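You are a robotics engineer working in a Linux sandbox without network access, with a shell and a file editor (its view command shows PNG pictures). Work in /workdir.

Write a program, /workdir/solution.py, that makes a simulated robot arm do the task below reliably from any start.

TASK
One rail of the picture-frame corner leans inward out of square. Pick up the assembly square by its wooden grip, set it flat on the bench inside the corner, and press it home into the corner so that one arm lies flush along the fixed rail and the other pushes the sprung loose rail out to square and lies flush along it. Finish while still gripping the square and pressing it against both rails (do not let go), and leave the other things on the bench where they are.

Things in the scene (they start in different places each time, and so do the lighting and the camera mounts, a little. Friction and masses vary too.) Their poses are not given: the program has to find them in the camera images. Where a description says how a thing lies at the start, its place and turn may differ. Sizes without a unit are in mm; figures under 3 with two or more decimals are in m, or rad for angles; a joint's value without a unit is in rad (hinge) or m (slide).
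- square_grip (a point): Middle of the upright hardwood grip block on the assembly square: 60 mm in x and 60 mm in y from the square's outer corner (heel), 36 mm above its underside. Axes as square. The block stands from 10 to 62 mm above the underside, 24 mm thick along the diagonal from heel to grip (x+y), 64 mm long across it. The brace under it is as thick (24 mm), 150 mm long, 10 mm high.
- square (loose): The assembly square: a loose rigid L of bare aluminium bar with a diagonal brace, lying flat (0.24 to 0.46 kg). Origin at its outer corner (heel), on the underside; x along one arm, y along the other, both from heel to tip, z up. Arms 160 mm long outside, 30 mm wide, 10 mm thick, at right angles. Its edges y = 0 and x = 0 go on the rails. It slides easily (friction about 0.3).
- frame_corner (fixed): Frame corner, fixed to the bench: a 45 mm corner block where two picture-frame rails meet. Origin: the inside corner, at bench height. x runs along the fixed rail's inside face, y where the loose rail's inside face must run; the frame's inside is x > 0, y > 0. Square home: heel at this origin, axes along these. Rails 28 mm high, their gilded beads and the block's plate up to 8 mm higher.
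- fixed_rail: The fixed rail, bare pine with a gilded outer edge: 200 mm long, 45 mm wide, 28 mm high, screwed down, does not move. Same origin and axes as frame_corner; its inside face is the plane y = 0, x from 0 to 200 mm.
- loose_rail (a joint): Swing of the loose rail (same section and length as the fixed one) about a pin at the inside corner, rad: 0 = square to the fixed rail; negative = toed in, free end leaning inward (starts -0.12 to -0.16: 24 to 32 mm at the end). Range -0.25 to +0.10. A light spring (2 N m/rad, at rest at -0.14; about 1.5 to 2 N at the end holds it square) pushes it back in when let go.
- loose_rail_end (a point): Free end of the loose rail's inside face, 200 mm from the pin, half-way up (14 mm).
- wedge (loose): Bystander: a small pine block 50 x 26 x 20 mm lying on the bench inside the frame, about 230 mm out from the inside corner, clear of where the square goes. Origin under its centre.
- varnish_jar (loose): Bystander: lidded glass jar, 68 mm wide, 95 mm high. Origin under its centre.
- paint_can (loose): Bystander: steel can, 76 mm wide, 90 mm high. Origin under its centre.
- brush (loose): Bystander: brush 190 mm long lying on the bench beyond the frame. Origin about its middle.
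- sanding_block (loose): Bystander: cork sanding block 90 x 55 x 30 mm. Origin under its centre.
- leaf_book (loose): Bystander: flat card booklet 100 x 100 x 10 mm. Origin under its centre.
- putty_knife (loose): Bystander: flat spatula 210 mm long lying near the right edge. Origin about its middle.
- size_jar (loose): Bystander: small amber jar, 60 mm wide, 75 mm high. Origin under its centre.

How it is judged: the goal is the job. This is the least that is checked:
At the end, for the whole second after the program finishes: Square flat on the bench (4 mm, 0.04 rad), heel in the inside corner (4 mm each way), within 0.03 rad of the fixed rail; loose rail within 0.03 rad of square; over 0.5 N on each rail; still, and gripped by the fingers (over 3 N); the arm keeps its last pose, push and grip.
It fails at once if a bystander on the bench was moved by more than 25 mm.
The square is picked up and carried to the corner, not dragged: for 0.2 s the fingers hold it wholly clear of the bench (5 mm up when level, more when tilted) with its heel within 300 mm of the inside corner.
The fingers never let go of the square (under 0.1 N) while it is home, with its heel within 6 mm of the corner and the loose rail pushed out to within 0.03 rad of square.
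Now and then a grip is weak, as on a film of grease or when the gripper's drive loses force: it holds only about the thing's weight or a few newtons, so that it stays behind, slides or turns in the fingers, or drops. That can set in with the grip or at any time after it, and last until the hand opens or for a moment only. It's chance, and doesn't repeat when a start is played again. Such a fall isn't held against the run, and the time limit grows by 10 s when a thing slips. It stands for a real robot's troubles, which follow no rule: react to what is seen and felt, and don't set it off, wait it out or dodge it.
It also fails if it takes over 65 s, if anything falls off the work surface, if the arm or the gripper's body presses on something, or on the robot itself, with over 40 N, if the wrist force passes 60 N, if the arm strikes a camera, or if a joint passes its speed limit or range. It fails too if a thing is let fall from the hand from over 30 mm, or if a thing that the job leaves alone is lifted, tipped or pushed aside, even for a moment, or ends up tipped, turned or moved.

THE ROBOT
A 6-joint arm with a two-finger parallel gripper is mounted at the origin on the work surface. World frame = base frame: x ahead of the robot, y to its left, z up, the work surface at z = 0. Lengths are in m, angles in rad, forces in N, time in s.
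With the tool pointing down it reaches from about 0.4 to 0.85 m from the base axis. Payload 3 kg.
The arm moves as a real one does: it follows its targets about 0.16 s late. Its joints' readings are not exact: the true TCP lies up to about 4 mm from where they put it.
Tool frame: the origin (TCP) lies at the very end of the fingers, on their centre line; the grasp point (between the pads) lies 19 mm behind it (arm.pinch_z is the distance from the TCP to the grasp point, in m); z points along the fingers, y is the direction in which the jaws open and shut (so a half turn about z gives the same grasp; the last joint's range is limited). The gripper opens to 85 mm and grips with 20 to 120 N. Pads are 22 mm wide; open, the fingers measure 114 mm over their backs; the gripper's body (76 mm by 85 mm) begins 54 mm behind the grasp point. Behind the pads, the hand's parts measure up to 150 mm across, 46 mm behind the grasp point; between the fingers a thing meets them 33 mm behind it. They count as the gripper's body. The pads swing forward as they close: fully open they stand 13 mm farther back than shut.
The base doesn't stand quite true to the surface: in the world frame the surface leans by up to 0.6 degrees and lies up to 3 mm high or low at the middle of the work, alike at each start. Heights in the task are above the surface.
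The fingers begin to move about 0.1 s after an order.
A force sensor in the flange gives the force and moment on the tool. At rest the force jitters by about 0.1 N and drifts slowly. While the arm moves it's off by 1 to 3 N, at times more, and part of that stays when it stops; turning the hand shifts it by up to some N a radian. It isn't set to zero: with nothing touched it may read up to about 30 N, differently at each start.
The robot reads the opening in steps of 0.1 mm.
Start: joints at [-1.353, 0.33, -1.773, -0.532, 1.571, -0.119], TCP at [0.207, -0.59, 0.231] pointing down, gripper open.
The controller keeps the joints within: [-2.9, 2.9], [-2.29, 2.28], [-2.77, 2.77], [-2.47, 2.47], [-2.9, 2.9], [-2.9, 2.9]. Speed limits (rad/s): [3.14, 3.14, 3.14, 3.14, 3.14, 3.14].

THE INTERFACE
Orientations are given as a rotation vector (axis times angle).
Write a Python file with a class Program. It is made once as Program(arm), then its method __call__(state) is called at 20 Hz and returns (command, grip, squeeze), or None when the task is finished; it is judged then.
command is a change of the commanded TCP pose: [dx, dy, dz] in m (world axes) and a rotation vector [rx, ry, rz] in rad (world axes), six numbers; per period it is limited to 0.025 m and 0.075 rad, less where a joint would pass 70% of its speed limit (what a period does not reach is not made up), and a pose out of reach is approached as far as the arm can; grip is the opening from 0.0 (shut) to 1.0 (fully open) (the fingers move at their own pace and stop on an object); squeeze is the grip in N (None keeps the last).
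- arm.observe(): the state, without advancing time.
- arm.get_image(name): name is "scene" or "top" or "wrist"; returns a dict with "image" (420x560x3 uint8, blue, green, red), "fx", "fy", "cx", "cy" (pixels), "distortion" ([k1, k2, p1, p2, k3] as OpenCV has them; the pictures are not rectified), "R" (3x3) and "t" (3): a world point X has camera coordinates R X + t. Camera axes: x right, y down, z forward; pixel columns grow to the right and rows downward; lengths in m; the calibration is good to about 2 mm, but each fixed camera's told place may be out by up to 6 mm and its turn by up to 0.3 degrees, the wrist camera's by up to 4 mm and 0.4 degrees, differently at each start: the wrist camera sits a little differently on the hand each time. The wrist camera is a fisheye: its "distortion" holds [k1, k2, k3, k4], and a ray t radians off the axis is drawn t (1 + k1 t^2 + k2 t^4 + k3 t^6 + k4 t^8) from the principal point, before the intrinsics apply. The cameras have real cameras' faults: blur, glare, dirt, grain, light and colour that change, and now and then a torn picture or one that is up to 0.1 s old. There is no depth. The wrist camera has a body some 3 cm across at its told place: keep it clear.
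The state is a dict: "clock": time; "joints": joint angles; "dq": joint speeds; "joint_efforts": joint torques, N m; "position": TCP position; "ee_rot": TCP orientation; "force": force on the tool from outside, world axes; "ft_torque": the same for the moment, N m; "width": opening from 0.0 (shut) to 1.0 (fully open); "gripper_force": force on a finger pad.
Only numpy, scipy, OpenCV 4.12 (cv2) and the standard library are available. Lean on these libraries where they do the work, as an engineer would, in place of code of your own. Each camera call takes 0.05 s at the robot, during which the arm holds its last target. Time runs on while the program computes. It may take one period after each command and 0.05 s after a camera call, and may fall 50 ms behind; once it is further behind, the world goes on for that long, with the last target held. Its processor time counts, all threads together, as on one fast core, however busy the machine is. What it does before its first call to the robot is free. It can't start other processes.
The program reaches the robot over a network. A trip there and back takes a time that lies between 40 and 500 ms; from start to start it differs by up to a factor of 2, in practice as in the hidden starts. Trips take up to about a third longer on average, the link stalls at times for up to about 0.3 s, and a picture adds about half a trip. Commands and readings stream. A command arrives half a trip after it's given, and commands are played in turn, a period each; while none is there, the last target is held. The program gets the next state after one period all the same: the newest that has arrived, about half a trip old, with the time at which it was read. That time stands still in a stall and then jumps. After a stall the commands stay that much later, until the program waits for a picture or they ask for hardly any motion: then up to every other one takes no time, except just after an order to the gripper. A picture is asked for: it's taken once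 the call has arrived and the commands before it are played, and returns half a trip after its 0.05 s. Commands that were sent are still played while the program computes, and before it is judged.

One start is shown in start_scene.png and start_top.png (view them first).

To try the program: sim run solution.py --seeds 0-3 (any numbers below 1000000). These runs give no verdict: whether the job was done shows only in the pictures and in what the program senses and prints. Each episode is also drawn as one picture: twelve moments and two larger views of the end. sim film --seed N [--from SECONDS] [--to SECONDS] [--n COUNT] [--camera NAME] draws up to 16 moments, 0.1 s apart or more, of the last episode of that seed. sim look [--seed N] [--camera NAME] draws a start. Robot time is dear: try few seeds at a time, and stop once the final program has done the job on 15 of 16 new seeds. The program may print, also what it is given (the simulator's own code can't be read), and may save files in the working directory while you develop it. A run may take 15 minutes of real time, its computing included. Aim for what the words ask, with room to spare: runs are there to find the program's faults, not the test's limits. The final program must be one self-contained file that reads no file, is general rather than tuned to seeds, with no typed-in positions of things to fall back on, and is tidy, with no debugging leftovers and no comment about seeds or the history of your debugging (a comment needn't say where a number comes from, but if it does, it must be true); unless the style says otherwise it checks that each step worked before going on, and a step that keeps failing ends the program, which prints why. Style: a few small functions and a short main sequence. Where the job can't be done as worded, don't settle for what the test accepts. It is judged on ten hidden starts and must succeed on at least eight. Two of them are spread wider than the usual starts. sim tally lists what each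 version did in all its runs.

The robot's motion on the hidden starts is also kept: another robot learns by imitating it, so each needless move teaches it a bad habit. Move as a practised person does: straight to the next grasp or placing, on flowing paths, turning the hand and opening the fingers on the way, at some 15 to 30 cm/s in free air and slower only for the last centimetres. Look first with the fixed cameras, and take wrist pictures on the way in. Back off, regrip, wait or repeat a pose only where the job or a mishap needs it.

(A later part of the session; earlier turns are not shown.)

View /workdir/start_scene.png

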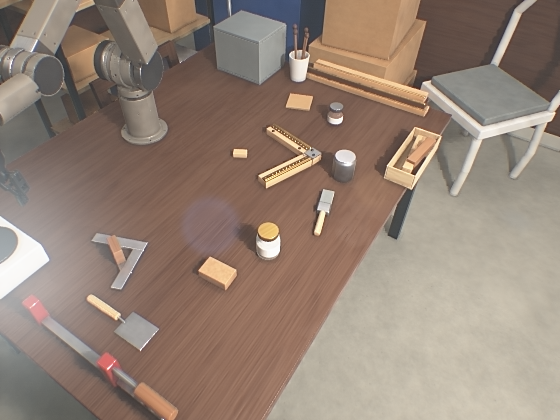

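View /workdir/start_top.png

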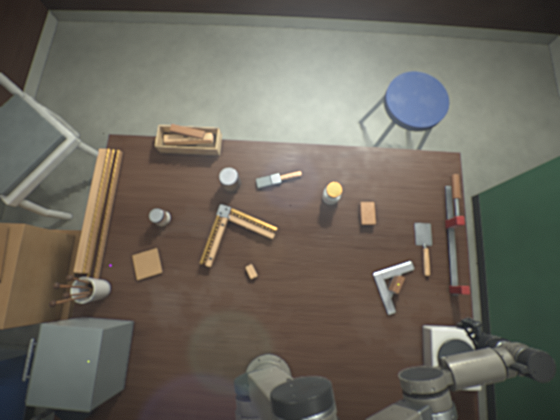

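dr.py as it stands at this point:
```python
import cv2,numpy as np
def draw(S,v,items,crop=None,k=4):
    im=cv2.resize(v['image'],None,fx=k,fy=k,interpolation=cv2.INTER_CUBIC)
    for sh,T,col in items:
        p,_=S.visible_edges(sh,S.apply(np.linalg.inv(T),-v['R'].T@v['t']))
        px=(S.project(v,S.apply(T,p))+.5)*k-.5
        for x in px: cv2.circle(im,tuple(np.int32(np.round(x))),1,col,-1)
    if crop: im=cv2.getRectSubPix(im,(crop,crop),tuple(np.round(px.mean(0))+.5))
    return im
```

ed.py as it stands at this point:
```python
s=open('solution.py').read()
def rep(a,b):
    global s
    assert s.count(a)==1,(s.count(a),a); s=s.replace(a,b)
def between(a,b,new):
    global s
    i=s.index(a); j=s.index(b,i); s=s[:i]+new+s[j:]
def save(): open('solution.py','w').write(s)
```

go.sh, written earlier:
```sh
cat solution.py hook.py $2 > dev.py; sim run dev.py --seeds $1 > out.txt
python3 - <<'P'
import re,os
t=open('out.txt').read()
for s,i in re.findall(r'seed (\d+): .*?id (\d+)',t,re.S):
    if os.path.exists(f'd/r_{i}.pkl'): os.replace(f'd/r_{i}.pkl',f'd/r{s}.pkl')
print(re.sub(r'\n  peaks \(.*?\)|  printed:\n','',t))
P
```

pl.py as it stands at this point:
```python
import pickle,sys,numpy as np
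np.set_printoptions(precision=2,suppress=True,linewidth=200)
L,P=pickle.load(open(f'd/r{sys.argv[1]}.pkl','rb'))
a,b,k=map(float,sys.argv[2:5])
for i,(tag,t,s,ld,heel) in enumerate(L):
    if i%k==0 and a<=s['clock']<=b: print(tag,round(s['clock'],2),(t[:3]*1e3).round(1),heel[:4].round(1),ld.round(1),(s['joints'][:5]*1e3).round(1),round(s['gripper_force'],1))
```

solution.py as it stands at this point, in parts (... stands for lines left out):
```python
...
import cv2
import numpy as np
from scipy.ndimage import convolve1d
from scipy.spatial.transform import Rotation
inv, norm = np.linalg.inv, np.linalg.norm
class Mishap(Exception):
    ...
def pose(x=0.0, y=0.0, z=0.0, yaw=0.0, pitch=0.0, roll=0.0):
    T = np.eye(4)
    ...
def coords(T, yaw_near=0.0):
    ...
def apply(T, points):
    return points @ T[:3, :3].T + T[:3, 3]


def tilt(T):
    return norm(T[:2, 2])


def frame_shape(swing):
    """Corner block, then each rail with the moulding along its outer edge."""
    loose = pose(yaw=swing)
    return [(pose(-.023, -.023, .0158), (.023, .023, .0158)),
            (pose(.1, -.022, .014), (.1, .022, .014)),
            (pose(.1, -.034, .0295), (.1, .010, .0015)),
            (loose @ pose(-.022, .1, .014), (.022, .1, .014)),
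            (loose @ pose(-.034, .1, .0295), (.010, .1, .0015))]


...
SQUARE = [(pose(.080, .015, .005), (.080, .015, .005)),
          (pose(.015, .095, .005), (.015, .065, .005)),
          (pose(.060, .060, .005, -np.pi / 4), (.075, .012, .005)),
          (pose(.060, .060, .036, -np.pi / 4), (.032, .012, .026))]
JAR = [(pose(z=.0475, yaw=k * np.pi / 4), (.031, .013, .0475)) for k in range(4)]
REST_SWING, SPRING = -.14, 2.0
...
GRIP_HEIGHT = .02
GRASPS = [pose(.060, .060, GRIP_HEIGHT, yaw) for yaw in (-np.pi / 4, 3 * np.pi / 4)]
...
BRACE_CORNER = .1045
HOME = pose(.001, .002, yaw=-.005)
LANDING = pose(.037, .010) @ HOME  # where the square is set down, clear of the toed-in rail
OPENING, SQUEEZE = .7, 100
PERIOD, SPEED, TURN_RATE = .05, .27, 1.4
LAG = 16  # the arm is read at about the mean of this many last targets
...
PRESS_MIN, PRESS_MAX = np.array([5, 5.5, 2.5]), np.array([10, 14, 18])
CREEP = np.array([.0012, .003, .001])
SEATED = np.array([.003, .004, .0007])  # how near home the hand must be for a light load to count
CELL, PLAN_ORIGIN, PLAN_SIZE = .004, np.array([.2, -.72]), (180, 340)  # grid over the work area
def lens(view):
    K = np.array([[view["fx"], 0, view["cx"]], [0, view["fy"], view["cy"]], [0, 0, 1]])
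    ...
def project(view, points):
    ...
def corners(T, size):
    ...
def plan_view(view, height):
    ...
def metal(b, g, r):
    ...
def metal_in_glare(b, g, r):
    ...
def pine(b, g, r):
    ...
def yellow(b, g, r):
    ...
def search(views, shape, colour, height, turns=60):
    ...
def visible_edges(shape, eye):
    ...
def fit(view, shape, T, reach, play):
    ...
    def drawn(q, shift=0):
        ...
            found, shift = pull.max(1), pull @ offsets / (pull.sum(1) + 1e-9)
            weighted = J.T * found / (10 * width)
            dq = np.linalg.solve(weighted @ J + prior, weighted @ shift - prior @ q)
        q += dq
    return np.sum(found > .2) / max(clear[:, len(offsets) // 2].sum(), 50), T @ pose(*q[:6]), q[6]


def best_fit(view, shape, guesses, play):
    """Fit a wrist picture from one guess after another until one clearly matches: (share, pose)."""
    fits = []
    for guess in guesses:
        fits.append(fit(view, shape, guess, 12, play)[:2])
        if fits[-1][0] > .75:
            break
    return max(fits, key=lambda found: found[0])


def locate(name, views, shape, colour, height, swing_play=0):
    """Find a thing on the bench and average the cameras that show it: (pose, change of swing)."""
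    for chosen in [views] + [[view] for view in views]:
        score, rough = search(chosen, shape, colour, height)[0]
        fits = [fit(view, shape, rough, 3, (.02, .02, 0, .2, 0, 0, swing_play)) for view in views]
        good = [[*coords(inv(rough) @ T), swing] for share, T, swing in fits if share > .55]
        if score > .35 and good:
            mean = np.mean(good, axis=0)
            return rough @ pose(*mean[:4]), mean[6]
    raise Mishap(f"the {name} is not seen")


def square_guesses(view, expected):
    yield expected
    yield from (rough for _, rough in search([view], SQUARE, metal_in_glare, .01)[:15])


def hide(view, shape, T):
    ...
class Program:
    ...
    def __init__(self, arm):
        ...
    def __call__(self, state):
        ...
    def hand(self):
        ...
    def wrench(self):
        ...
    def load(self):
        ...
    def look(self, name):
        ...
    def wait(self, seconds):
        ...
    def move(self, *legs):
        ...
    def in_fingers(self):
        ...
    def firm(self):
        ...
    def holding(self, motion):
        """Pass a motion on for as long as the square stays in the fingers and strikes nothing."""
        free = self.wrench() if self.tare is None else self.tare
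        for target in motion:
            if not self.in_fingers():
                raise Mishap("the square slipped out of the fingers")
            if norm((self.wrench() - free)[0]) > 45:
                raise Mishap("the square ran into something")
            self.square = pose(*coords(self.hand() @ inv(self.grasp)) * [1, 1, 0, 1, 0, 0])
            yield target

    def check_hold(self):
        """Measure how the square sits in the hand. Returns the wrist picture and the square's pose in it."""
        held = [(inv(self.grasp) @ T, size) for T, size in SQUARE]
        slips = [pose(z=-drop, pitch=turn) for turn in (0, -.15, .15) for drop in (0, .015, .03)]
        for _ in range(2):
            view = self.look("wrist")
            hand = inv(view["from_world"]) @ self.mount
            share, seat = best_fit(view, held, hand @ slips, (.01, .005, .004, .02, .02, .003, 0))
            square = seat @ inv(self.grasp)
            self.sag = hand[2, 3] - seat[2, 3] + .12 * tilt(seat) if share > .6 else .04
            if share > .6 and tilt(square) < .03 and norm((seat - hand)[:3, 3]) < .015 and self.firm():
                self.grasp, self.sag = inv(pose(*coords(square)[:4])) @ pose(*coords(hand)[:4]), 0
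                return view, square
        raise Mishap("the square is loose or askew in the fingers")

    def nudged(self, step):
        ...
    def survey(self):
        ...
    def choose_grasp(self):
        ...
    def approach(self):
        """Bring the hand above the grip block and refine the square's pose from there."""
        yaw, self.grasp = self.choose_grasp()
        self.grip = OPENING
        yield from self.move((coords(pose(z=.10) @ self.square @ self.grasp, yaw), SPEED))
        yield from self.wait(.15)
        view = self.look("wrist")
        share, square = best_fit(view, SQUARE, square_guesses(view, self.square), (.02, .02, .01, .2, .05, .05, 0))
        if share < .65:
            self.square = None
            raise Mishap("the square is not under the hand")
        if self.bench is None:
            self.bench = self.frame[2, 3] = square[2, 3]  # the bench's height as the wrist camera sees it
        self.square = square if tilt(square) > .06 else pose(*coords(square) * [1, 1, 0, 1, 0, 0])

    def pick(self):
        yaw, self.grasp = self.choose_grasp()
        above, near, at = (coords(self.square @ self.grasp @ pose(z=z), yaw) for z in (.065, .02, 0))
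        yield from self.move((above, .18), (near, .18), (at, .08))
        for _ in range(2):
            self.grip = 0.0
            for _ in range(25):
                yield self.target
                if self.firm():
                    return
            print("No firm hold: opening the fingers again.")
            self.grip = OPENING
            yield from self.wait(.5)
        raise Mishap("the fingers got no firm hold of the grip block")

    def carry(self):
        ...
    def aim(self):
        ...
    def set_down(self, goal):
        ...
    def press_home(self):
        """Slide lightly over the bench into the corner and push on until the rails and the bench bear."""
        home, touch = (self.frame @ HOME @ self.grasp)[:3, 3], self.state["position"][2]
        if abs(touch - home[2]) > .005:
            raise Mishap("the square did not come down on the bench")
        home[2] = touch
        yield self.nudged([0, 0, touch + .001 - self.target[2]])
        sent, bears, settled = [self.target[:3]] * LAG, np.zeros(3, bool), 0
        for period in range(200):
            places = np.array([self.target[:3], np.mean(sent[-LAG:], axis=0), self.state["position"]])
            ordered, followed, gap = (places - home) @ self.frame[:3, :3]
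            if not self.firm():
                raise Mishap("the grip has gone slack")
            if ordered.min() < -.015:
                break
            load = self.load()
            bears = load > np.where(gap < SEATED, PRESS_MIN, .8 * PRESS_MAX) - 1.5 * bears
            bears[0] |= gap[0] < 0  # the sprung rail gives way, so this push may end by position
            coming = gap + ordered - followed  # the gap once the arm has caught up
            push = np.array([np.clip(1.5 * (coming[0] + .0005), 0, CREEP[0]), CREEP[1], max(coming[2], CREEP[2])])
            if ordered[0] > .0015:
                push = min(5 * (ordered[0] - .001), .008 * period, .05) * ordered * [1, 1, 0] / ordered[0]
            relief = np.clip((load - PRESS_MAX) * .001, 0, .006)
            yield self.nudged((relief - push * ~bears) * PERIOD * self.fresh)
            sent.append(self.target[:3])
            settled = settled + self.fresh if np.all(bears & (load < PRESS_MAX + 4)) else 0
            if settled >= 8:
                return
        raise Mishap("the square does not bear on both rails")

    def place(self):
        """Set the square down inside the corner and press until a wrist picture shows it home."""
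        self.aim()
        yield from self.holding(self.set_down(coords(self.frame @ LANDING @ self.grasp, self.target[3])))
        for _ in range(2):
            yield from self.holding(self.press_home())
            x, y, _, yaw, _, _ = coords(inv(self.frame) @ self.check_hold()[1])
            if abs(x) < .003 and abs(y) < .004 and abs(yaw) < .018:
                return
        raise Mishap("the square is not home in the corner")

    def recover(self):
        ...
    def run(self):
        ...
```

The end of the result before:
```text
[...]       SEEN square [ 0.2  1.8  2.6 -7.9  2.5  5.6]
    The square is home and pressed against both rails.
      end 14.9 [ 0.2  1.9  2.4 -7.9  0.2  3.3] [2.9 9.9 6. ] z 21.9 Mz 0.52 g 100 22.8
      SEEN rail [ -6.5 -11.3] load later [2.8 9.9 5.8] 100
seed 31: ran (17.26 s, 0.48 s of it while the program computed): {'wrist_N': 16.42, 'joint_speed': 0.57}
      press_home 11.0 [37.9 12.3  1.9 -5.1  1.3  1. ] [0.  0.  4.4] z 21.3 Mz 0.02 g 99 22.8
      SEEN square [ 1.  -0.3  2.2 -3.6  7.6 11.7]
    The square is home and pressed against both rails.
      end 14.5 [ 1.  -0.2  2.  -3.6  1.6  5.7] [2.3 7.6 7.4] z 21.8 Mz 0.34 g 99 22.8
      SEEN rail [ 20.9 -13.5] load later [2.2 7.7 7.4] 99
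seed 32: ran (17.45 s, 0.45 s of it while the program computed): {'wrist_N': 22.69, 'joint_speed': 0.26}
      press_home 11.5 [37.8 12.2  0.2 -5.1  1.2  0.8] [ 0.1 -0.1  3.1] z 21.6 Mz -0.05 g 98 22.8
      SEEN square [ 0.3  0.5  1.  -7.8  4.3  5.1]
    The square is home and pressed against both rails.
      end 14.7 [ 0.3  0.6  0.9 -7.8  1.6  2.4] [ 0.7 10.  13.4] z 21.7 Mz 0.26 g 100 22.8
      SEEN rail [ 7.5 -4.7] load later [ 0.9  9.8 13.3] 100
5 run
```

```bash
cd /workdir; sed -n '/seed 28: /,/seed 29: /p' out.txt | cut -c1-110; cat > t11.py <<'E'
import sys,pickle,solution as S
from solution import *
from dr import draw
L,P=pickle.load(open(f'd/r{sys.argv[1]}.pkl','rb'))
o=[draw(S,P[int(i)],[(f[0],f[4][1],(0,255,0)) for f in P[int(i)]['fits'][-2:]],k=2) for i in sys.argv[2:]]
cv2.imwrite('a.png',np.vstack(o))
E
python3 t11.py 28 3 4
```

View /workdir/a.png

```text
seed 28: ran (58.88 s, 0.46 s of it while the program computed)
  peaks (forces smoothed over 0.04 s; joint_speed as a share of its limit): {'wrist_N': 15.47, 'joint_speed': 
  printed:
    id 464367 swing -0.15218720434709332
      fit sq 0.87 [ 8.3 -5.3 -2.2 -0.4  1.9 10.4] 0.0
      fit held 0.71 [-0.9  1.4 -1.4 -0.9  0.3 -0. ] 0.0
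      fit held 0.51 [ 2.8 -0.8  0.7 -1.4 -3.   0. ] 0.0
      fit held 0.42 [ 4.1  0.   0.  -1.4  1.4 -0. ] 0.0
      fit held 0.73 [-3.4  1.8 -1.8 -4.8  4.7 -0.1] 0.0
      fit held 0.83 [-1.4  1.6  0.1 -5.1  4.5 -0. ] 0.0
      fit held 0.71 [-0.9  1.4 -1.4 -0.7  0.1 -0. ] 0.0
      fit held 0.68 [  1.    0.    4.9  -2.8 -10.5   0.1] 0.0
      fit held 0.42 [ 4.1  0.  -0.1 -1.2  1.7 -0.1] 0.0
      fit held 0.69 [-3.5  1.9 -1.7 -4.6  4.4 -0.1] 0.0
      fit held 0.83 [-1.5  1.6  0.1 -4.8  4.1 -0. ] 0.0
    Attempt 1 failed: the square is loose or askew in the fingers.
      recover 8.6 [ 39.3  20.8  50.1   6.5 -10.6   6.9] [0. 0. 0.] z 69.0 Mz -0.18 g 98 22.8
      fit sq 0.78 [-1.3 -0.6 -3.7 -1.1 -8.2 17.1] -0.0
      fit held 0.71 [-1.   1.5 -1.2  0.3  0.1 -0. ] 0.0
      fit held 0.51 [ 1.9 -0.4  2.9 -1.3 -6.8  0. ] 0.0
      fit held 0.43 [ 4.   0.1  0.1 -0.4  0.8 -0. ] 0.0
      fit held 0.72 [-3.4  1.8 -1.9 -3.8  4.5 -0. ] 0.0
      fit held 0.83 [-1.4  1.6  0.1 -3.8  4.2  0. ] 0.0
      fit held 0.72 [-1.   1.5 -1.3  0.4 -0.4 -0. ] 0.0
      fit held 0.56 [ 1.8 -0.4  3.2 -1.1 -7.1  0.1] 0.0
      fit held 0.43 [ 4.   0.  -0.1 -0.3  0.2 -0. ] 0.0
      fit held 0.72 [-3.5  1.8 -2.  -3.4  4.7 -0.1] 0.0
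      fit held 0.82 [-1.5  1.6  0.2 -3.9  4.   0. ] 0.0
    Attempt 2 failed: the square is loose or askew in the fingers.
      recover 25.5 [38.  12.3 43.  -5.  -0.6  2.1] [0. 0. 0.] z 61.0 Mz -0.18 g 98 22.8
      fit sq 0.81 [-1.4 -0.6 -3.8 -1.1 -8.3 17.6] -0.0
      fit held 0.75 [-1.9  1.5 -1.4  0.9 -1.3 -0.1] 0.0
      fit held 0.62 [ 0.5 -0.1  4.  -1.4 -8.8  0.1] 0.0
      fit held 0.45 [ 3.1  0.  -0.3  0.3  1.9 -0. ] 0.0
      fit held 0.75 [-4.4  1.9 -2.2 -2.7  5.  -0.1] 0.0
      fit held 0.83 [-2.4  1.6  0.2 -2.7  4.4 -0. ] 0.0
      fit held 0.73 [-2.   1.6 -1.1  1.   0.4 -0.1] 0.0
      fit held 0.78 [ -0.8   0.6   7.   -1.2 -14.2   0.1] 0.0
      fit fr 0.56 [-10.1   6.1  -0.    0.3   0.    0. ] 3.1
    Attempt 3 failed: the square did not come down on the bench.
      recover 43.4 [47.2  6.4 42.  -8.4  0.1  1.4] [-2.1 -0.9  3.7] z 68.0 Mz -0.01 g 98 22.8
      fit sq 0.83 [-0.   2.7 -3.3  5.  -2.9 14.5] -0.0
      fit held 0.74 [-0.9  1.4 -1.3  0.8 -1.3 -0. ] 0.0
      fit held 0.79 [  0.2   0.6   7.3  -1.8 -15.1   0.1] 0.0
      fit fr 0.53 [0.1 0.1 0.  0.2 0.  0. ] 2.3
      press_home 52.5 [38.  11.9 -4.8 -4.6  1.3  0.4] [-0.3  1.2  5.3] z 21.1 Mz -0.0 g 98 22.8
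      fit held 0.78 [ -2.1   0.4   1.1   5.  -10.6   0.1] -0.0
      SEEN square [ 2.   1.6 -3.4  0.2  9.2 11.4]
    The square is home and pressed against both rails.
      end 55.8 [ 2.   1.7 -3.5  0.1  1.6  3.9] [3.8 7.9 1.9] z 21.5 Mz 0.52 g 99 22.8
      SEEN rail [12.9 -3.9] load later [2.8 7.7 1.5] 99
seed 29: ran (17.75 s, 0.44 s of it while the program computed)
```

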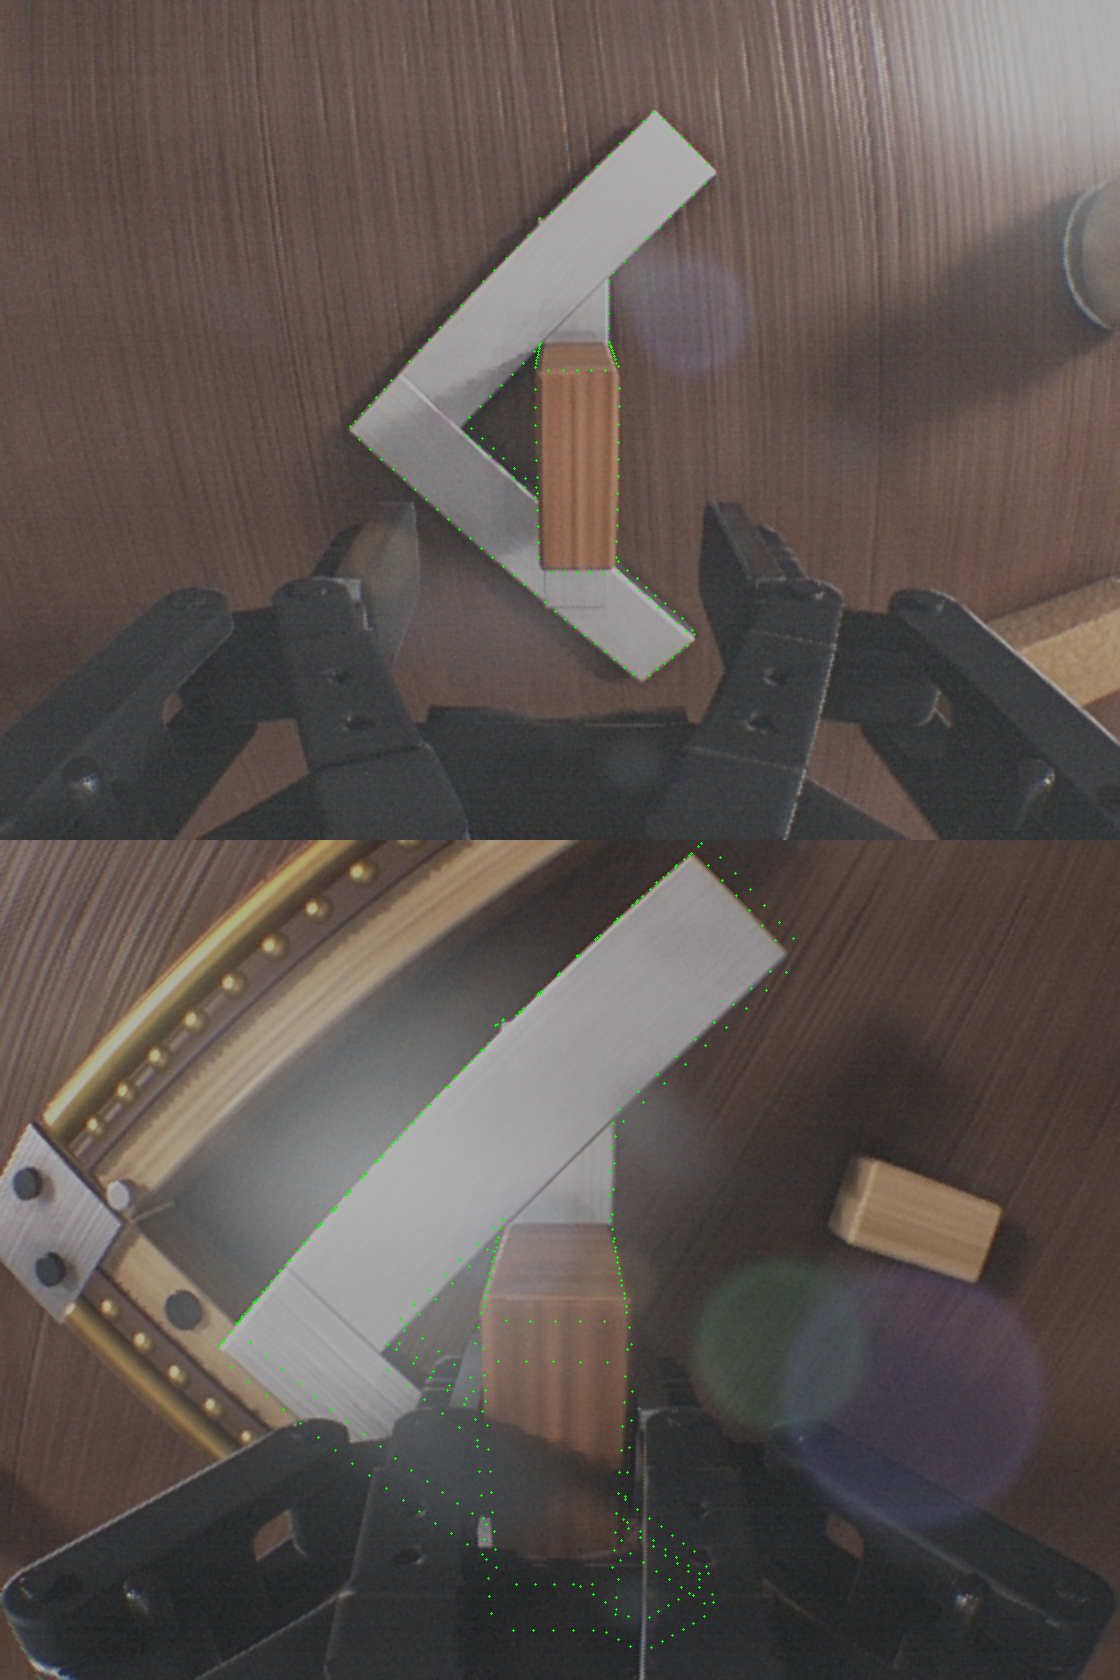

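```bash
cd /workdir; cat > t12.py <<'E'
import pickle,sys
from solution import *
np.set_printoptions(precision=1,suppress=True,linewidth=220);cv2.setNumThreads(1)
D=[]
for i in [*range(8),*range(20,33)]:
    L,P=pickle.load(open(f'd/r{i}.pkl','rb'));v=P[4]
    v['clear']=np.ones((420,560),'f4');cv2.fillConvexPoly(v['clear'],np.int32([(140,258),(420,258),(560,320),(560,420),(0,420),(0,320)]),0)
    D.append((v,*v['fits'][0][:2],P[3]['fits'][0][4][1][2,3]))
for pz,pp in((.004,.02),(.015,.02),(.015,.01),(.03,.01)):
    print(pz,pp)
    for dz,dp in((0,0),(.007,0),(.014,0),(.025,0),(0,.05),(0,-.05)):
        r=[fit(v,sh,T@pose(z=dz,pitch=dp),12,(.01,.005,pz,.02,pp,.003,0)) for v,sh,T,b in D]
        e=np.array([[x[0]/10,coords(inv(d[2])@x[1])[2]-d[3],coords(inv(d[2])@x[1])[4]] for x,d in zip(r,D)])*1e3
        print('  ',dz,dp,'share,z,pitch mean',e.mean(0),'min',e.min(0),'max',e.max(0))
E
OPENBLAS_NUM_THREADS=1 python3 t12.py
```

```text
0.004 0.02
   0 0 share,z,pitch mean [86.5 -1.  -2.8] min [ 71.3  -2.5 -12.2] max [98.7  0.8  6.7]
   0.007 0 share,z,pitch mean [82.   2.1  7.9] min [69.6 -0.3  2.5] max [93.7  6.  18.3]
   0.014 0 share,z,pitch mean [67.   8.  15.4] min [48.1  3.5 -0.9] max [84.6 15.8 26.2]
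   0.025 0 share,z,pitch mean [56.2 24.6  1.2] min [44.4 21.  -1.2] max [72.3 29.2  4.6]
   0 0.05 share,z,pitch mean [79.7  1.7 39.1] min [68.4 -0.  34.3] max [86.1  3.6 47.7]
   0 -0.05 share,z,pitch mean [ 89.6  -3.1 -41.2] min [ 73.2  -5.  -49.4] max [100.   -1.1 -34.1]
0.015 0.02
   0 0 share,z,pitch mean [86.6 -1.4 -4.4] min [ 70.   -3.3 -15.6] max [98.7  0.   5.6]
   0.007 0 share,z,pitch mean [86.7 -1.2 -3.5] min [ 71.3  -3.2 -14.8] max [98.7  0.9  6.2]
   0.014 0 share,z,pitch mean [86.2 -0.9 -2.7] min [ 71.3  -2.9 -13.4] max [98.7  1.6  7.1]
   0.025 0 share,z,pitch mean [85.8 -0.4 -1.8] min [ 71.3  -2.4 -11.2] max [97.5  2.4  7.8]
   0 0.05 share,z,pitch mean [80.5  2.8 42.1] min [70.9 -1.2 37.4] max [87.2  5.7 48.1]
   0 -0.05 share,z,pitch mean [ 90.2  -4.9 -46.9] min [ 75.6  -7.7 -51.6] max [ 97.5  -2.3 -41.1]
0.015 0.01
   0 0 share,z,pitch mean [85.8 -1.2 -1.2] min [71.3 -3.  -3.5] max [97.5  0.6  1.9]
   0.007 0 share,z,pitch mean [85.8 -1.  -0.9] min [70.  -2.8 -3.3] max [94.9  1.6  2.3]
   0.014 0 share,z,pitch mean [85.  -0.8 -0.7] min [71.3 -2.7 -3. ] max [96.2  2.   2.6]
   0.025 0 share,z,pitch mean [84.8 -0.2 -0.4] min [71.3 -2.4 -2.6] max [96.2  2.5  2.1]
   0 0.05 share,z,pitch mean [78.9  2.9 48.1] min [67.1 -1.8 47. ] max [87.2  6.2 49.6]
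   0 -0.05 share,z,pitch mean [ 90.5  -5.  -49.1] min [ 79.1  -8.4 -50.2] max [ 97.5  -2.4 -47.9]
0.03 0.01
   0 0 share,z,pitch mean [86.1 -1.3 -1.2] min [70.  -3.1 -3.6] max [97.5  0.5  1.8]
   0.007 0 share,z,pitch mean [85.8 -1.2 -1.1] min [72.5 -3.1 -3.5] max [97.5  0.6  2. ]
   0.014 0 share,z,pitch mean [86.2 -1.2 -1.1] min [71.3 -3.1 -3.4] max [96.2  1.4  1.8]
   0.025 0 share,z,pitch mean [85.2 -0.9 -1.2] min [71.3 -2.9 -3.3] max [93.7  2.   1.6]
   0 0.05 share,z,pitch mean [79.3  3.  48.2] min [65.8 -1.8 47.1] max [87.2  6.3 49.8]
   0 -0.05 share,z,pitch mean [ 90.3  -5.1 -49.3] min [ 76.7  -8.6 -50.5] max [ 97.5  -2.4 -47.9]
```

```bash
cd /workdir; cat > e8.py <<'E'
from ed import *
between('def best_fit','def locate','')
between('def square_guesses','def hide','''def refine_square(view, expected):
    """The square's pose from a wrist picture, searched if it is not where expected. None if not found."""
    play = (.02, .02, .01, .2, .05, .05, 0)
    fits = [fit(view, SQUARE, expected, 12, play)]
    if fits[0][0] < .72:
        fits += [fit(view, SQUARE, rough, 12, play) for _, rough in search([view], SQUARE, metal_in_glare, .01)[:10]]
    share, square, _ = max(fits, key=lambda found: found[0])
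    return square if share > .63 else None


''')
between('        view = self.look("wrist")\n        share, square = best','            raise Mishap("the square is not under','''        self.square = square = refine_square(self.look("wrist"), self.square)
        if square is None:
''')
between('        slips = [','        raise Mishap("the square is loose','''        for _ in range(2):
            view = self.look("wrist")
            hand = inv(view["from_world"]) @ self.mount
            share, seat, _ = fit(view, held, hand, 12, (.01, .005, .02, .02, .01, .003, 0))
            square = seat @ inv(self.grasp)
            self.sag = hand[2, 3] - seat[2, 3] + .005 if share > .55 else .035
            if share > .55 and norm((seat - hand)[:3, 3]) < .012 and self.firm():
                self.grasp, self.sag = inv(pose(*coords(square)[:4])) @ pose(*coords(hand)[:4]), 0
                return view, square
''')
rep('''        home, touch = (self.frame @ HOME @ self.grasp)[:3, 3], self.state["position"][2]
        if abs(touch - home[2]) > .005:
            raise Mishap("the square did not come down on the bench")
        home[2] = touch
        yield self.nudged([0, 0, touch + .001 - self.target[2]])
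''','''        home = np.r_[(self.frame @ HOME @ self.grasp)[:2, 3], self.state["position"][2]]
        yield self.nudged([0, 0, home[2] + .001 - self.target[2]])
''')
rep('''self.target[3])))
        for _ in range(2):''','''self.target[3])))
        if abs(self.state["position"][2] - GRIP_HEIGHT) > .004:
            raise Mishap("the square did not come down flat, at the height it was gripped at")
        for _ in range(2):''')
rep('yaw=-.005','yaw=-.003')
between('def tilt','def frame_shape','''def lying_flat(T):
    return pose(*coords(T) * [1, 1, 0, 1, 0, 0])


''')
rep('if tilt(square) > .06 else pose(*coords(square) * [1, 1, 0, 1, 0, 0])','if norm(square[:2, 2]) > .06 else lying_flat(square)')
rep('pose(*coords(self.hand() @ inv(self.grasp)) * [1, 1, 0, 1, 0, 0])','lying_flat(self.hand() @ inv(self.grasp))')
save()
E
python3 e8.py; sed -n '50,75p;200,$p' solution.py; bash go.sh 28 | grep -v "drawn\|id "; bash go.sh 40-43 inj.py| grep -v "drawn\|id \|fit"
```

```text

# A shape is a list of boxes: (pose of the centre, half sizes).
SQUARE = [(pose(.080, .015, .005), (.080, .015, .005)),
          (pose(.015, .095, .005), (.015, .065, .005)),
          (pose(.060, .060, .005, -np.pi / 4), (.075, .012, .005)),
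          (pose(.060, .060, .036, -np.pi / 4), (.032, .012, .026))]
JAR = [(pose(z=.0475, yaw=k * np.pi / 4), (.031, .013, .0475)) for k in range(4)]
REST_SWING, SPRING = -.14, 2.0

# A hand pose is the TCP's with z turned up. There are two ways to hold the grip block.
GRIP_HEIGHT = .02
GRASPS = [pose(.060, .060, GRIP_HEIGHT, yaw) for yaw in (-np.pi / 4, 3 * np.pi / 4)]
# The brace's corners, this far along the arms, stand 1.5 mm proud and bear on the rails: the loose
# rail is square just before the heel meets it. HOME's heading allows for the pads' give under load.
BRACE_CORNER = .1045
HOME = pose(.001, .002, yaw=-.003)
LANDING = pose(.037, .010) @ HOME  # where the square is set down, clear of the toed-in rail
OPENING, SQUEEZE = .7, 100
PERIOD, SPEED, TURN_RATE = .05, .27, 1.4
LAG = 16  # the arm is read at about the mean of this many last targets

# The press, per frame axis: against the loose rail, the fixed rail and the bench.
PRESS_MIN, PRESS_MAX = np.array([5, 5.5, 2.5]), np.array([10, 14, 18])
CREEP = np.array([.0012, .003, .001])
SEATED = np.array([.003, .004, .0007])  # how near home the hand must be for a light load to count

        if score > .35 and good:
            mean = np.mean(good, axis=0)
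            return rough @ pose(*mean[:4]), mean[6]
    raise Mishap(f"the {name} is not seen")


def refine_square(view, expected):
    """The square's pose from a wrist picture, searched if it is not where expected. None if not found."""
    play = (.02, .02, .01, .2, .05, .05, 0)
    fits = [fit(view, SQUARE, expected, 12, play)]
    if fits[0][0] < .72:
        fits += [fit(view, SQUARE, rough, 12, play) for _, rough in search([view], SQUARE, metal_in_glare, .01)[:10]]
    share, square, _ = max(fits, key=lambda found: found[0])
    return square if share > .63 else None


def hide(view, shape, T):
    """Leave the pixels that this shape covers out of later fits."""
    for box, size in shape:
        outline = np.int32(project(view, corners(T @ box, np.add(size, .004))))
        cv2.fillConvexPoly(view["clear"], cv2.convexHull(outline), 0)


# ------------------------------------------------------------------- robot

class Program:
    """Every step is a generator that yields one hand target, as coords(), per period."""

    def __init__(self, arm):
        self.arm, self.state = arm, arm.observe()
        self.target = coords(self.hand())
        self.grip, self.fresh, self.sag = 1.0, True, 0
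        self.frame = self.swing = self.jar = self.square = self.bench = None
        self.mount = self.grasp = self.tare = None
        self.steps = self.run()

    def __call__(self, state):
        self.fresh, self.state = state["clock"] > self.state["clock"], state
        target = next(self.steps, None)
        if target is None:
            return None
        turn = Rotation.from_matrix((pose(*target) @ inv(pose(*self.target)))[:3, :3]).as_rotvec()
        command = np.r_[(target - self.target)[:3], turn]
        self.target = target
        return command, self.grip, SQUEEZE

    def hand(self):
        T = pose(*self.state["position"])
        T[:3, :3] = Rotation.from_rotvec(self.state["ee_rot"]).as_matrix() * [1, -1, -1]
        return T

    def wrench(self):
        return np.array([self.state["force"], self.state["ft_torque"]]) @ self.frame[:3, :3]

    def load(self):
        """Force on the square since it last hung free, in the frame's axes.

        Friction can pass for a rail's push. It is taken off the loose rail's, and the
        fixed rail's counts only as far as the moment about the heel bears it out.
        """
        (x, y, z), moment = self.wrench() - self.tare
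        about_heel = moment[2] + self.grasp[0, 3] * y - self.grasp[1, 3] * x
        return np.array([x - .3 * y - .25 * z, min(y, (about_heel - SPRING * REST_SWING) / BRACE_CORNER), z])

    def look(self, name):
        view = dict(self.arm.get_image(name))
        view["from_world"] = np.vstack([np.column_stack([view["R"], view["t"]]), [0, 0, 0, 1]])
        view["clear"] = np.ones(view["image"].shape[:2], np.float32)
        if name == "wrist":
            fingers = np.int32([(140, 258), (420, 258), (560, 320), (560, 420), (0, 420), (0, 320)])
            cv2.fillConvexPoly(view["clear"], fingers, 0)
            view["clear"][258:360, 222:345] = self.grip > 0
        return view

    def wait(self, seconds):
        yield from [self.target] * round(seconds / PERIOD)

    def move(self, *legs):
        """Flow through (goal, speed) legs with rounded corners, keeping away from the base."""
        path = [self.target]
        for goal, speed in legs:
            way = goal - path[-1]
            periods = int(max(norm(way[:3]) / speed, norm(way[3:]) / TURN_RATE) / PERIOD) + 1
            leg = np.linspace(path[-1], goal, periods + 1)
            radius = norm(leg[:, :2], axis=1)
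            least = np.linspace(min(radius[0], .42), min(radius[-1], .42), periods + 1)
            leg[:, :2] *= np.maximum(least / radius, 1)[:, None]
            path.extend(leg[1:])
        window = np.hanning(11)[1:-1]
        yield from convolve1d(np.pad(path, ((3, 4), (0, 0)), "edge"), window / window.sum(), axis=0, mode="nearest")

    def in_fingers(self):
        return self.grip == 0 and self.state["width"] > .2

    def firm(self):
        return self.state["gripper_force"] > 20 and .24 < self.state["width"] < .31

    def holding(self, motion):
        """Pass a motion on for as long as the square stays in the fingers and strikes nothing."""
        free = self.wrench() if self.tare is None else self.tare
        for target in motion:
            if not self.in_fingers():
                raise Mishap("the square slipped out of the fingers")
            if norm((self.wrench() - free)[0]) > 45:
                raise Mishap("the square ran into something")
            self.square = lying_flat(self.hand() @ inv(self.grasp))
            yield target

    def check_hold(self):
        """Measure how the square sits in the hand. Returns the wrist picture and the square's pose in it."""
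        held = [(inv(self.grasp) @ T, size) for T, size in SQUARE]
        for _ in range(2):
            view = self.look("wrist")
            hand = inv(view["from_world"]) @ self.mount
            share, seat, _ = fit(view, held, hand, 12, (.01, .005, .02, .02, .01, .003, 0))
            square = seat @ inv(self.grasp)
            self.sag = hand[2, 3] - seat[2, 3] + .005 if share > .55 else .035
            if share > .55 and norm((seat - hand)[:3, 3]) < .012 and self.firm():
                self.grasp, self.sag = inv(pose(*coords(square)[:4])) @ pose(*coords(hand)[:4]), 0
                return view, square
        raise Mishap("the square is loose or askew in the fingers")

    def nudged(self, step):
        return self.target + np.r_[self.frame[:3, :3] @ step, 0, 0, 0]

    # --------------------------------------------------------------- steps

    def survey(self):
        """Find the square with the fixed cameras and, the first time, the frame and the tall jar."""
        views = [self.look("top"), self.look("scene")]
        if self.frame is None:
            self.mount = self.look("wrist")["from_world"] @ self.hand()
            self.frame, swing = locate("frame", views, frame_shape(REST_SWING), pine, .02, swing_play=.03)
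            self.swing = REST_SWING + swing
            score, jar = search(views, JAR, yellow, .095, turns=1)[0]
            self.jar = jar[:2, 3] if score > .55 else None
        self.square, _ = locate("square", views, SQUARE, metal, .01)

    def choose_grasp(self):
        """The grasp that takes least turning and keeps the last joint in range up to the corner."""
        turn, options = coords(inv(self.square) @ self.frame)[3], []
        for grasp in GRASPS:
            ends = (self.square @ grasp, self.frame @ grasp)
            base = [np.arctan2(T[1, 3], T[0, 3]) - np.arcsin(.074 / norm(T[:2, 3])) for T in ends]
            yaw = coords(ends[0], base[0])[3]
            excess = max(abs(base[0] - yaw), abs(base[1] - yaw - turn), 2.7)
            options.append((excess, abs(yaw - self.target[3]), yaw, grasp))
        return min(options, key=lambda option: option[:2])[2:]

    def approach(self):
        """Bring the hand above the grip block and refine the square's pose from there."""
        yaw, self.grasp = self.choose_grasp()
        self.grip = OPENING
        yield from self.move((coords(pose(z=.10) @ self.square @ self.grasp, yaw), SPEED))
        yield from self.wait(.15)
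        self.square = square = refine_square(self.look("wrist"), self.square)
        if square is None:
            raise Mishap("the square is not under the hand")
        if self.bench is None:
            self.bench = self.frame[2, 3] = square[2, 3]  # the bench's height as the wrist camera sees it
        self.square = square if norm(square[:2, 2]) > .06 else lying_flat(square)

    def pick(self):
        yaw, self.grasp = self.choose_grasp()
        above, near, at = (coords(self.square @ self.grasp @ pose(z=z), yaw) for z in (.065, .02, 0))
        yield from self.move((above, .18), (near, .18), (at, .08))
        for _ in range(2):
            self.grip = 0.0
            for _ in range(25):
                yield self.target
                if self.firm():
                    return
            print("No firm hold: opening the fingers again.")
            self.grip = OPENING
            yield from self.wait(.5)
        raise Mishap("the fingers got no firm hold of the grip block")

    def carry(self):
        """Lift the square as high as the way needs and bring it above its landing place."""
        start, up = self.target, np.eye(6)[2]
        end = coords(self.frame @ LANDING @ self.grasp, start[3])
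        if norm((end - start) * [1, 1, 1, .2, 1, 1]) < .02:
            legs = [(start + .03 * up, .18)]
        else:
            over_jar = self.jar is None or norm(np.linspace(start, end)[:, :2] - self.jar, axis=1).min() < .17
            lift, top = (.115, .125) if over_jar else (.055, .075)
            legs = [(start + lift * up, .18), (.85 * start + .15 * end + top * up, SPEED),
                    (end + (top - .01) * up, SPEED)]
        yield from self.move(*legs, (end + .05 * up, .18))
        yield from self.wait(.15)

    def aim(self):
        """Measure the square and the corner in one wrist picture, so that the camera's errors cancel."""
        for _ in range(2):
            view, square = self.check_hold()
            hide(view, SQUARE, square)
            share, frame, _ = fit(view, frame_shape(self.swing), self.frame, 12, (.02, .02, 0, .003, 0, 0, .02))
            if share > .4:
                self.frame = frame
                return
        raise Mishap("the corner is not under the hand")

    def set_down(self, goal):
        """Lower the hand, slowing towards the goal, until the square is felt to bear."""
        yield self.target
        self.tare = self.wrench()
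        while self.load()[2] < 3 and self.target[2] > min(goal[2], GRIP_HEIGHT) - .008:
            way = goal - self.target
            way[2] = -np.clip(3.5 * (-way[2] - .0015), .003, .1) * PERIOD * self.fresh
            yield self.target + way * [.25, .25, 1, .25, .25, .25]

    def press_home(self):
        """Slide lightly over the bench into the corner and push on until the rails and the bench bear."""
        home = np.r_[(self.frame @ HOME @ self.grasp)[:2, 3], self.state["position"][2]]
        yield self.nudged([0, 0, home[2] + .001 - self.target[2]])
        sent, bears, settled = [self.target[:3]] * LAG, np.zeros(3, bool), 0
        for period in range(200):
            places = np.array([self.target[:3], np.mean(sent[-LAG:], axis=0), self.state["position"]])
            ordered, followed, gap = (places - home) @ self.frame[:3, :3]
            if not self.firm():
                raise Mishap("the grip has gone slack")
            if ordered.min() < -.015:
                break
            load = self.load()
            bears = load > np.where(gap < SEATED, PRESS_MIN, .8 * PRESS_MAX) - 1.5 * bears
            bears[0] |= gap[0] < 0  # the sprung rail gives way, so this push may end by position
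            coming = gap + ordered - followed  # the gap once the arm has caught up
            push = np.array([np.clip(1.5 * (coming[0] + .0005), 0, CREEP[0]), CREEP[1], max(coming[2], CREEP[2])])
            if ordered[0] > .0015:
                push = min(5 * (ordered[0] - .001), .008 * period, .05) * ordered * [1, 1, 0] / ordered[0]
            relief = np.clip((load - PRESS_MAX) * .001, 0, .006)
            yield self.nudged((relief - push * ~bears) * PERIOD * self.fresh)
            sent.append(self.target[:3])
            settled = settled + self.fresh if np.all(bears & (load < PRESS_MAX + 4)) else 0
            if settled >= 8:
                return
        raise Mishap("the square does not bear on both rails")

    def place(self):
        """Set the square down inside the corner and press until a wrist picture shows it home."""
        self.aim()
        yield from self.holding(self.set_down(coords(self.frame @ LANDING @ self.grasp, self.target[3])))
        if abs(self.state["position"][2] - GRIP_HEIGHT) > .004:
            raise Mishap("the square did not come down flat, at the height it was gripped at")
        for _ in range(2):
            yield from self.holding(self.press_home())
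            x, y, _, yaw, _, _ = coords(inv(self.frame) @ self.check_hold()[1])
            if abs(x) < .003 and abs(y) < .004 and abs(yaw) < .018:
                return
        raise Mishap("the square is not home in the corner")

    def recover(self):
        """Leave the square lying on the bench, out of the corner, and the open hand above it."""
        if self.in_fingers():
            heel = coords(inv(self.frame) @ self.hand() @ inv(self.grasp))
            if heel[2] > .01 and (self.tare is None or self.load()[2] < 2):
                yield from self.holding(self.set_down(self.nudged([0, 0, self.sag - heel[2]])))
            elif norm(heel[:2]) < .025:
                yield self.nudged([.002, .002, .002])
                yield from self.move((self.nudged([.038 - heel[0], .018 - heel[1], 0]), .06))
                yield from self.holding(self.wait(.3))
            self.grip = OPENING
            yield from self.wait(.3)
        self.grip, self.tare = OPENING, None
        if self.target[2] < .09:
            yield from self.move((self.nudged([0, 0, .11 - self.target[2]]), .18))

    def run(self):
        for attempt in range(5):
            try:
                if attempt:
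                    yield from self.recover()
                if self.square is None:
                    self.survey()
                yield from self.approach()
                yield from self.pick()
                yield from self.holding(self.carry())
                yield from self.place()
                print("The square is home and pressed against both rails.")
                return
            except Mishap as why:
                print(f"Attempt {attempt + 1} failed: {why}.")
        print("Giving up.")
seed 28: ran (16.95 s, 0.47 s of it while the program computed): {'wrist_N': 17.87, 'joint_speed': 0.6}
      fit sq 0.87 [ 8.2 -5.3 -2.1 -0.4  1.7  9.8] 0.0
      fit held 0.7 [-0.9  1.4 -1.8 -0.9 -1.  -0. ] 0.0
      fit fr 0.51 [-10.    5.9  -0.    0.2  -0.    0. ] 3.6
      press_home 10.9 [37.7 12.1  1.4 -3.   1.5  0.7] [-0.8  0.6  3.7] z 21.6 Mz -0.02 g 99 22.8
      fit held 0.76 [ 0.1 -1.  -1.8  8.2 -2.8 -0.1] -0.0
      SEEN square [ 2.   2.2 -0.2  5.   2.3  3.9]
    The square is home and pressed against both rails.
      end 13.9 [ 2.   2.2 -0.2  5.   0.4  1.9] [ 1.9 11.6  9.3] z 21.9 Mz 0.55 g 100 22.8
      SEEN rail [15.6 -0.3] load later [ 1.9 11.6  9.2] 100
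1 run

seed 40: ran (24.92 s, 0.45 s of it while the program computed): {'wrist_N': 19.29, 'joint_speed': 0.21}
      INJECT 1.1 4.65 [   30.3   820.5     4.9 -2115.      2.3     0.1]
    Attempt 1 failed: the square is loose or askew in the fingers.
      recover 8.2 [ 38.1  19.8  51.5 -16.8  -8.2   3. ] [0. 0. 0.] z 68.3 Mz -0.01 g 101 21.5
      press_home 19.0 [37.6 12.3 -0.2 -3.   0.3 -0.4] [-0.7  0.9  3.2] z 21.1 Mz 0.03 g 98 22.8
      SEEN square [-0.1  1.8  0.1 -1.9 -3.6 -3. ]
    The square is home and pressed against both rails.
      end 22.2 [-0.   1.8  0.1 -1.9 -0.9 -0.4] [ 4.4  9.8 11. ] z 21.3 Mz 0.58 g 100 22.8
      SEEN rail [ 8.5 -5.4] load later [ 4.4  9.7 11.2] 100
seed 41: stopped at 15.93 s: the force at the wrist passed 60 N (15.93 s, 0.74 s of it while the program computed): {'wrist_N': 60.58, 'joint_speed': 0.26}
      INJECT 0.55 7.6667 [  131.1   393.8    73.5 -1400.4     7.6     2.3]
    Attempt 1 failed: the square slipped out of the fingers.
      recover 8.5 [  41.7   99.1   70.6 -320.5    8.3   -1.1] [0. 0. 0.] z 92.8 Mz -0.03 g 0 7.4
    Attempt 2 failed: the square is loose or askew in the fingers.
      recover 14.4 [ 36.6  22.4  58.  -37.6   0.1  -1.6] [0. 0. 0.] z 80.8 Mz -0.01 g 98 22.8
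seed 42: ran (22.25 s, 0.46 s of it while the program computed): {'wrist_N': 12.09, 'joint_speed': 0.34}
      INJECT 0.8 6.725 [  183.9   408.3    74.9 -2178.1     4.6     2.4]
    Attempt 1 failed: the square slipped out of the fingers.
      recover 7.5 [   69.    232.1    73.8 -1125.4     8.4     1.8] [0. 0. 0.] z 93.1 Mz 0.01 g 0 9.9
      press_home 15.9 [37.8 12.2  1.3 -3.1 -0.1 -1.2] [ 0.4 -0.5  3.3] z 20.8 Mz -0.05 g 98 22.8
      SEEN square [ 0.7  1.2  3.2 -2.3 -0.8  1.1]
    The square is home and pressed against both rails.
      end 19.4 [ 0.7  1.3  3.1 -2.3  0.2  2.1] [2.2 8.6 5.9] z 21.0 Mz 0.44 g 99 22.8
      SEEN rail [-11.7  -0.8] load later [2.  9.1 6.1] 99
seed 43: ran (24.94 s, 0.46 s of it while the program computed): {'wrist_N': 16.26, 'joint_speed': 0.33}
      INJECT 0.08 8.475 [  37.7   65.6  115.7 -237.3   -4.3   -1.6]
    Attempt 1 failed: the square is loose or askew in the fingers.
      recover 9.0 [ 34.1  18.6  63.5 -13.1   5.8   1. ] [0. 0. 0.] z 83.5 Mz 0.17 g 0 30.6
    Attempt 2 failed: the square slipped out of the fingers.
      press_home 17.3 [37.9 12.4 -0.5 -3.  -0.1 -0.2] [-0.8  0.5  4.3] z 21.0 Mz 0.04 g 98 22.8
      SEEN square [ 0.9  1.7 -1.3 -0.9 -1.5 -2. ]
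    The square is home and pressed against both rails.
      end 21.5 [ 0.9  1.6 -1.3 -0.9 -0.3 -0.8] [2.8 9.3 8.7] z 21.2 Mz 0.49 g 100 22.8
      SEEN rail [18.4  7.3] load later [3.  9.1 8.6] 100
4 run
```

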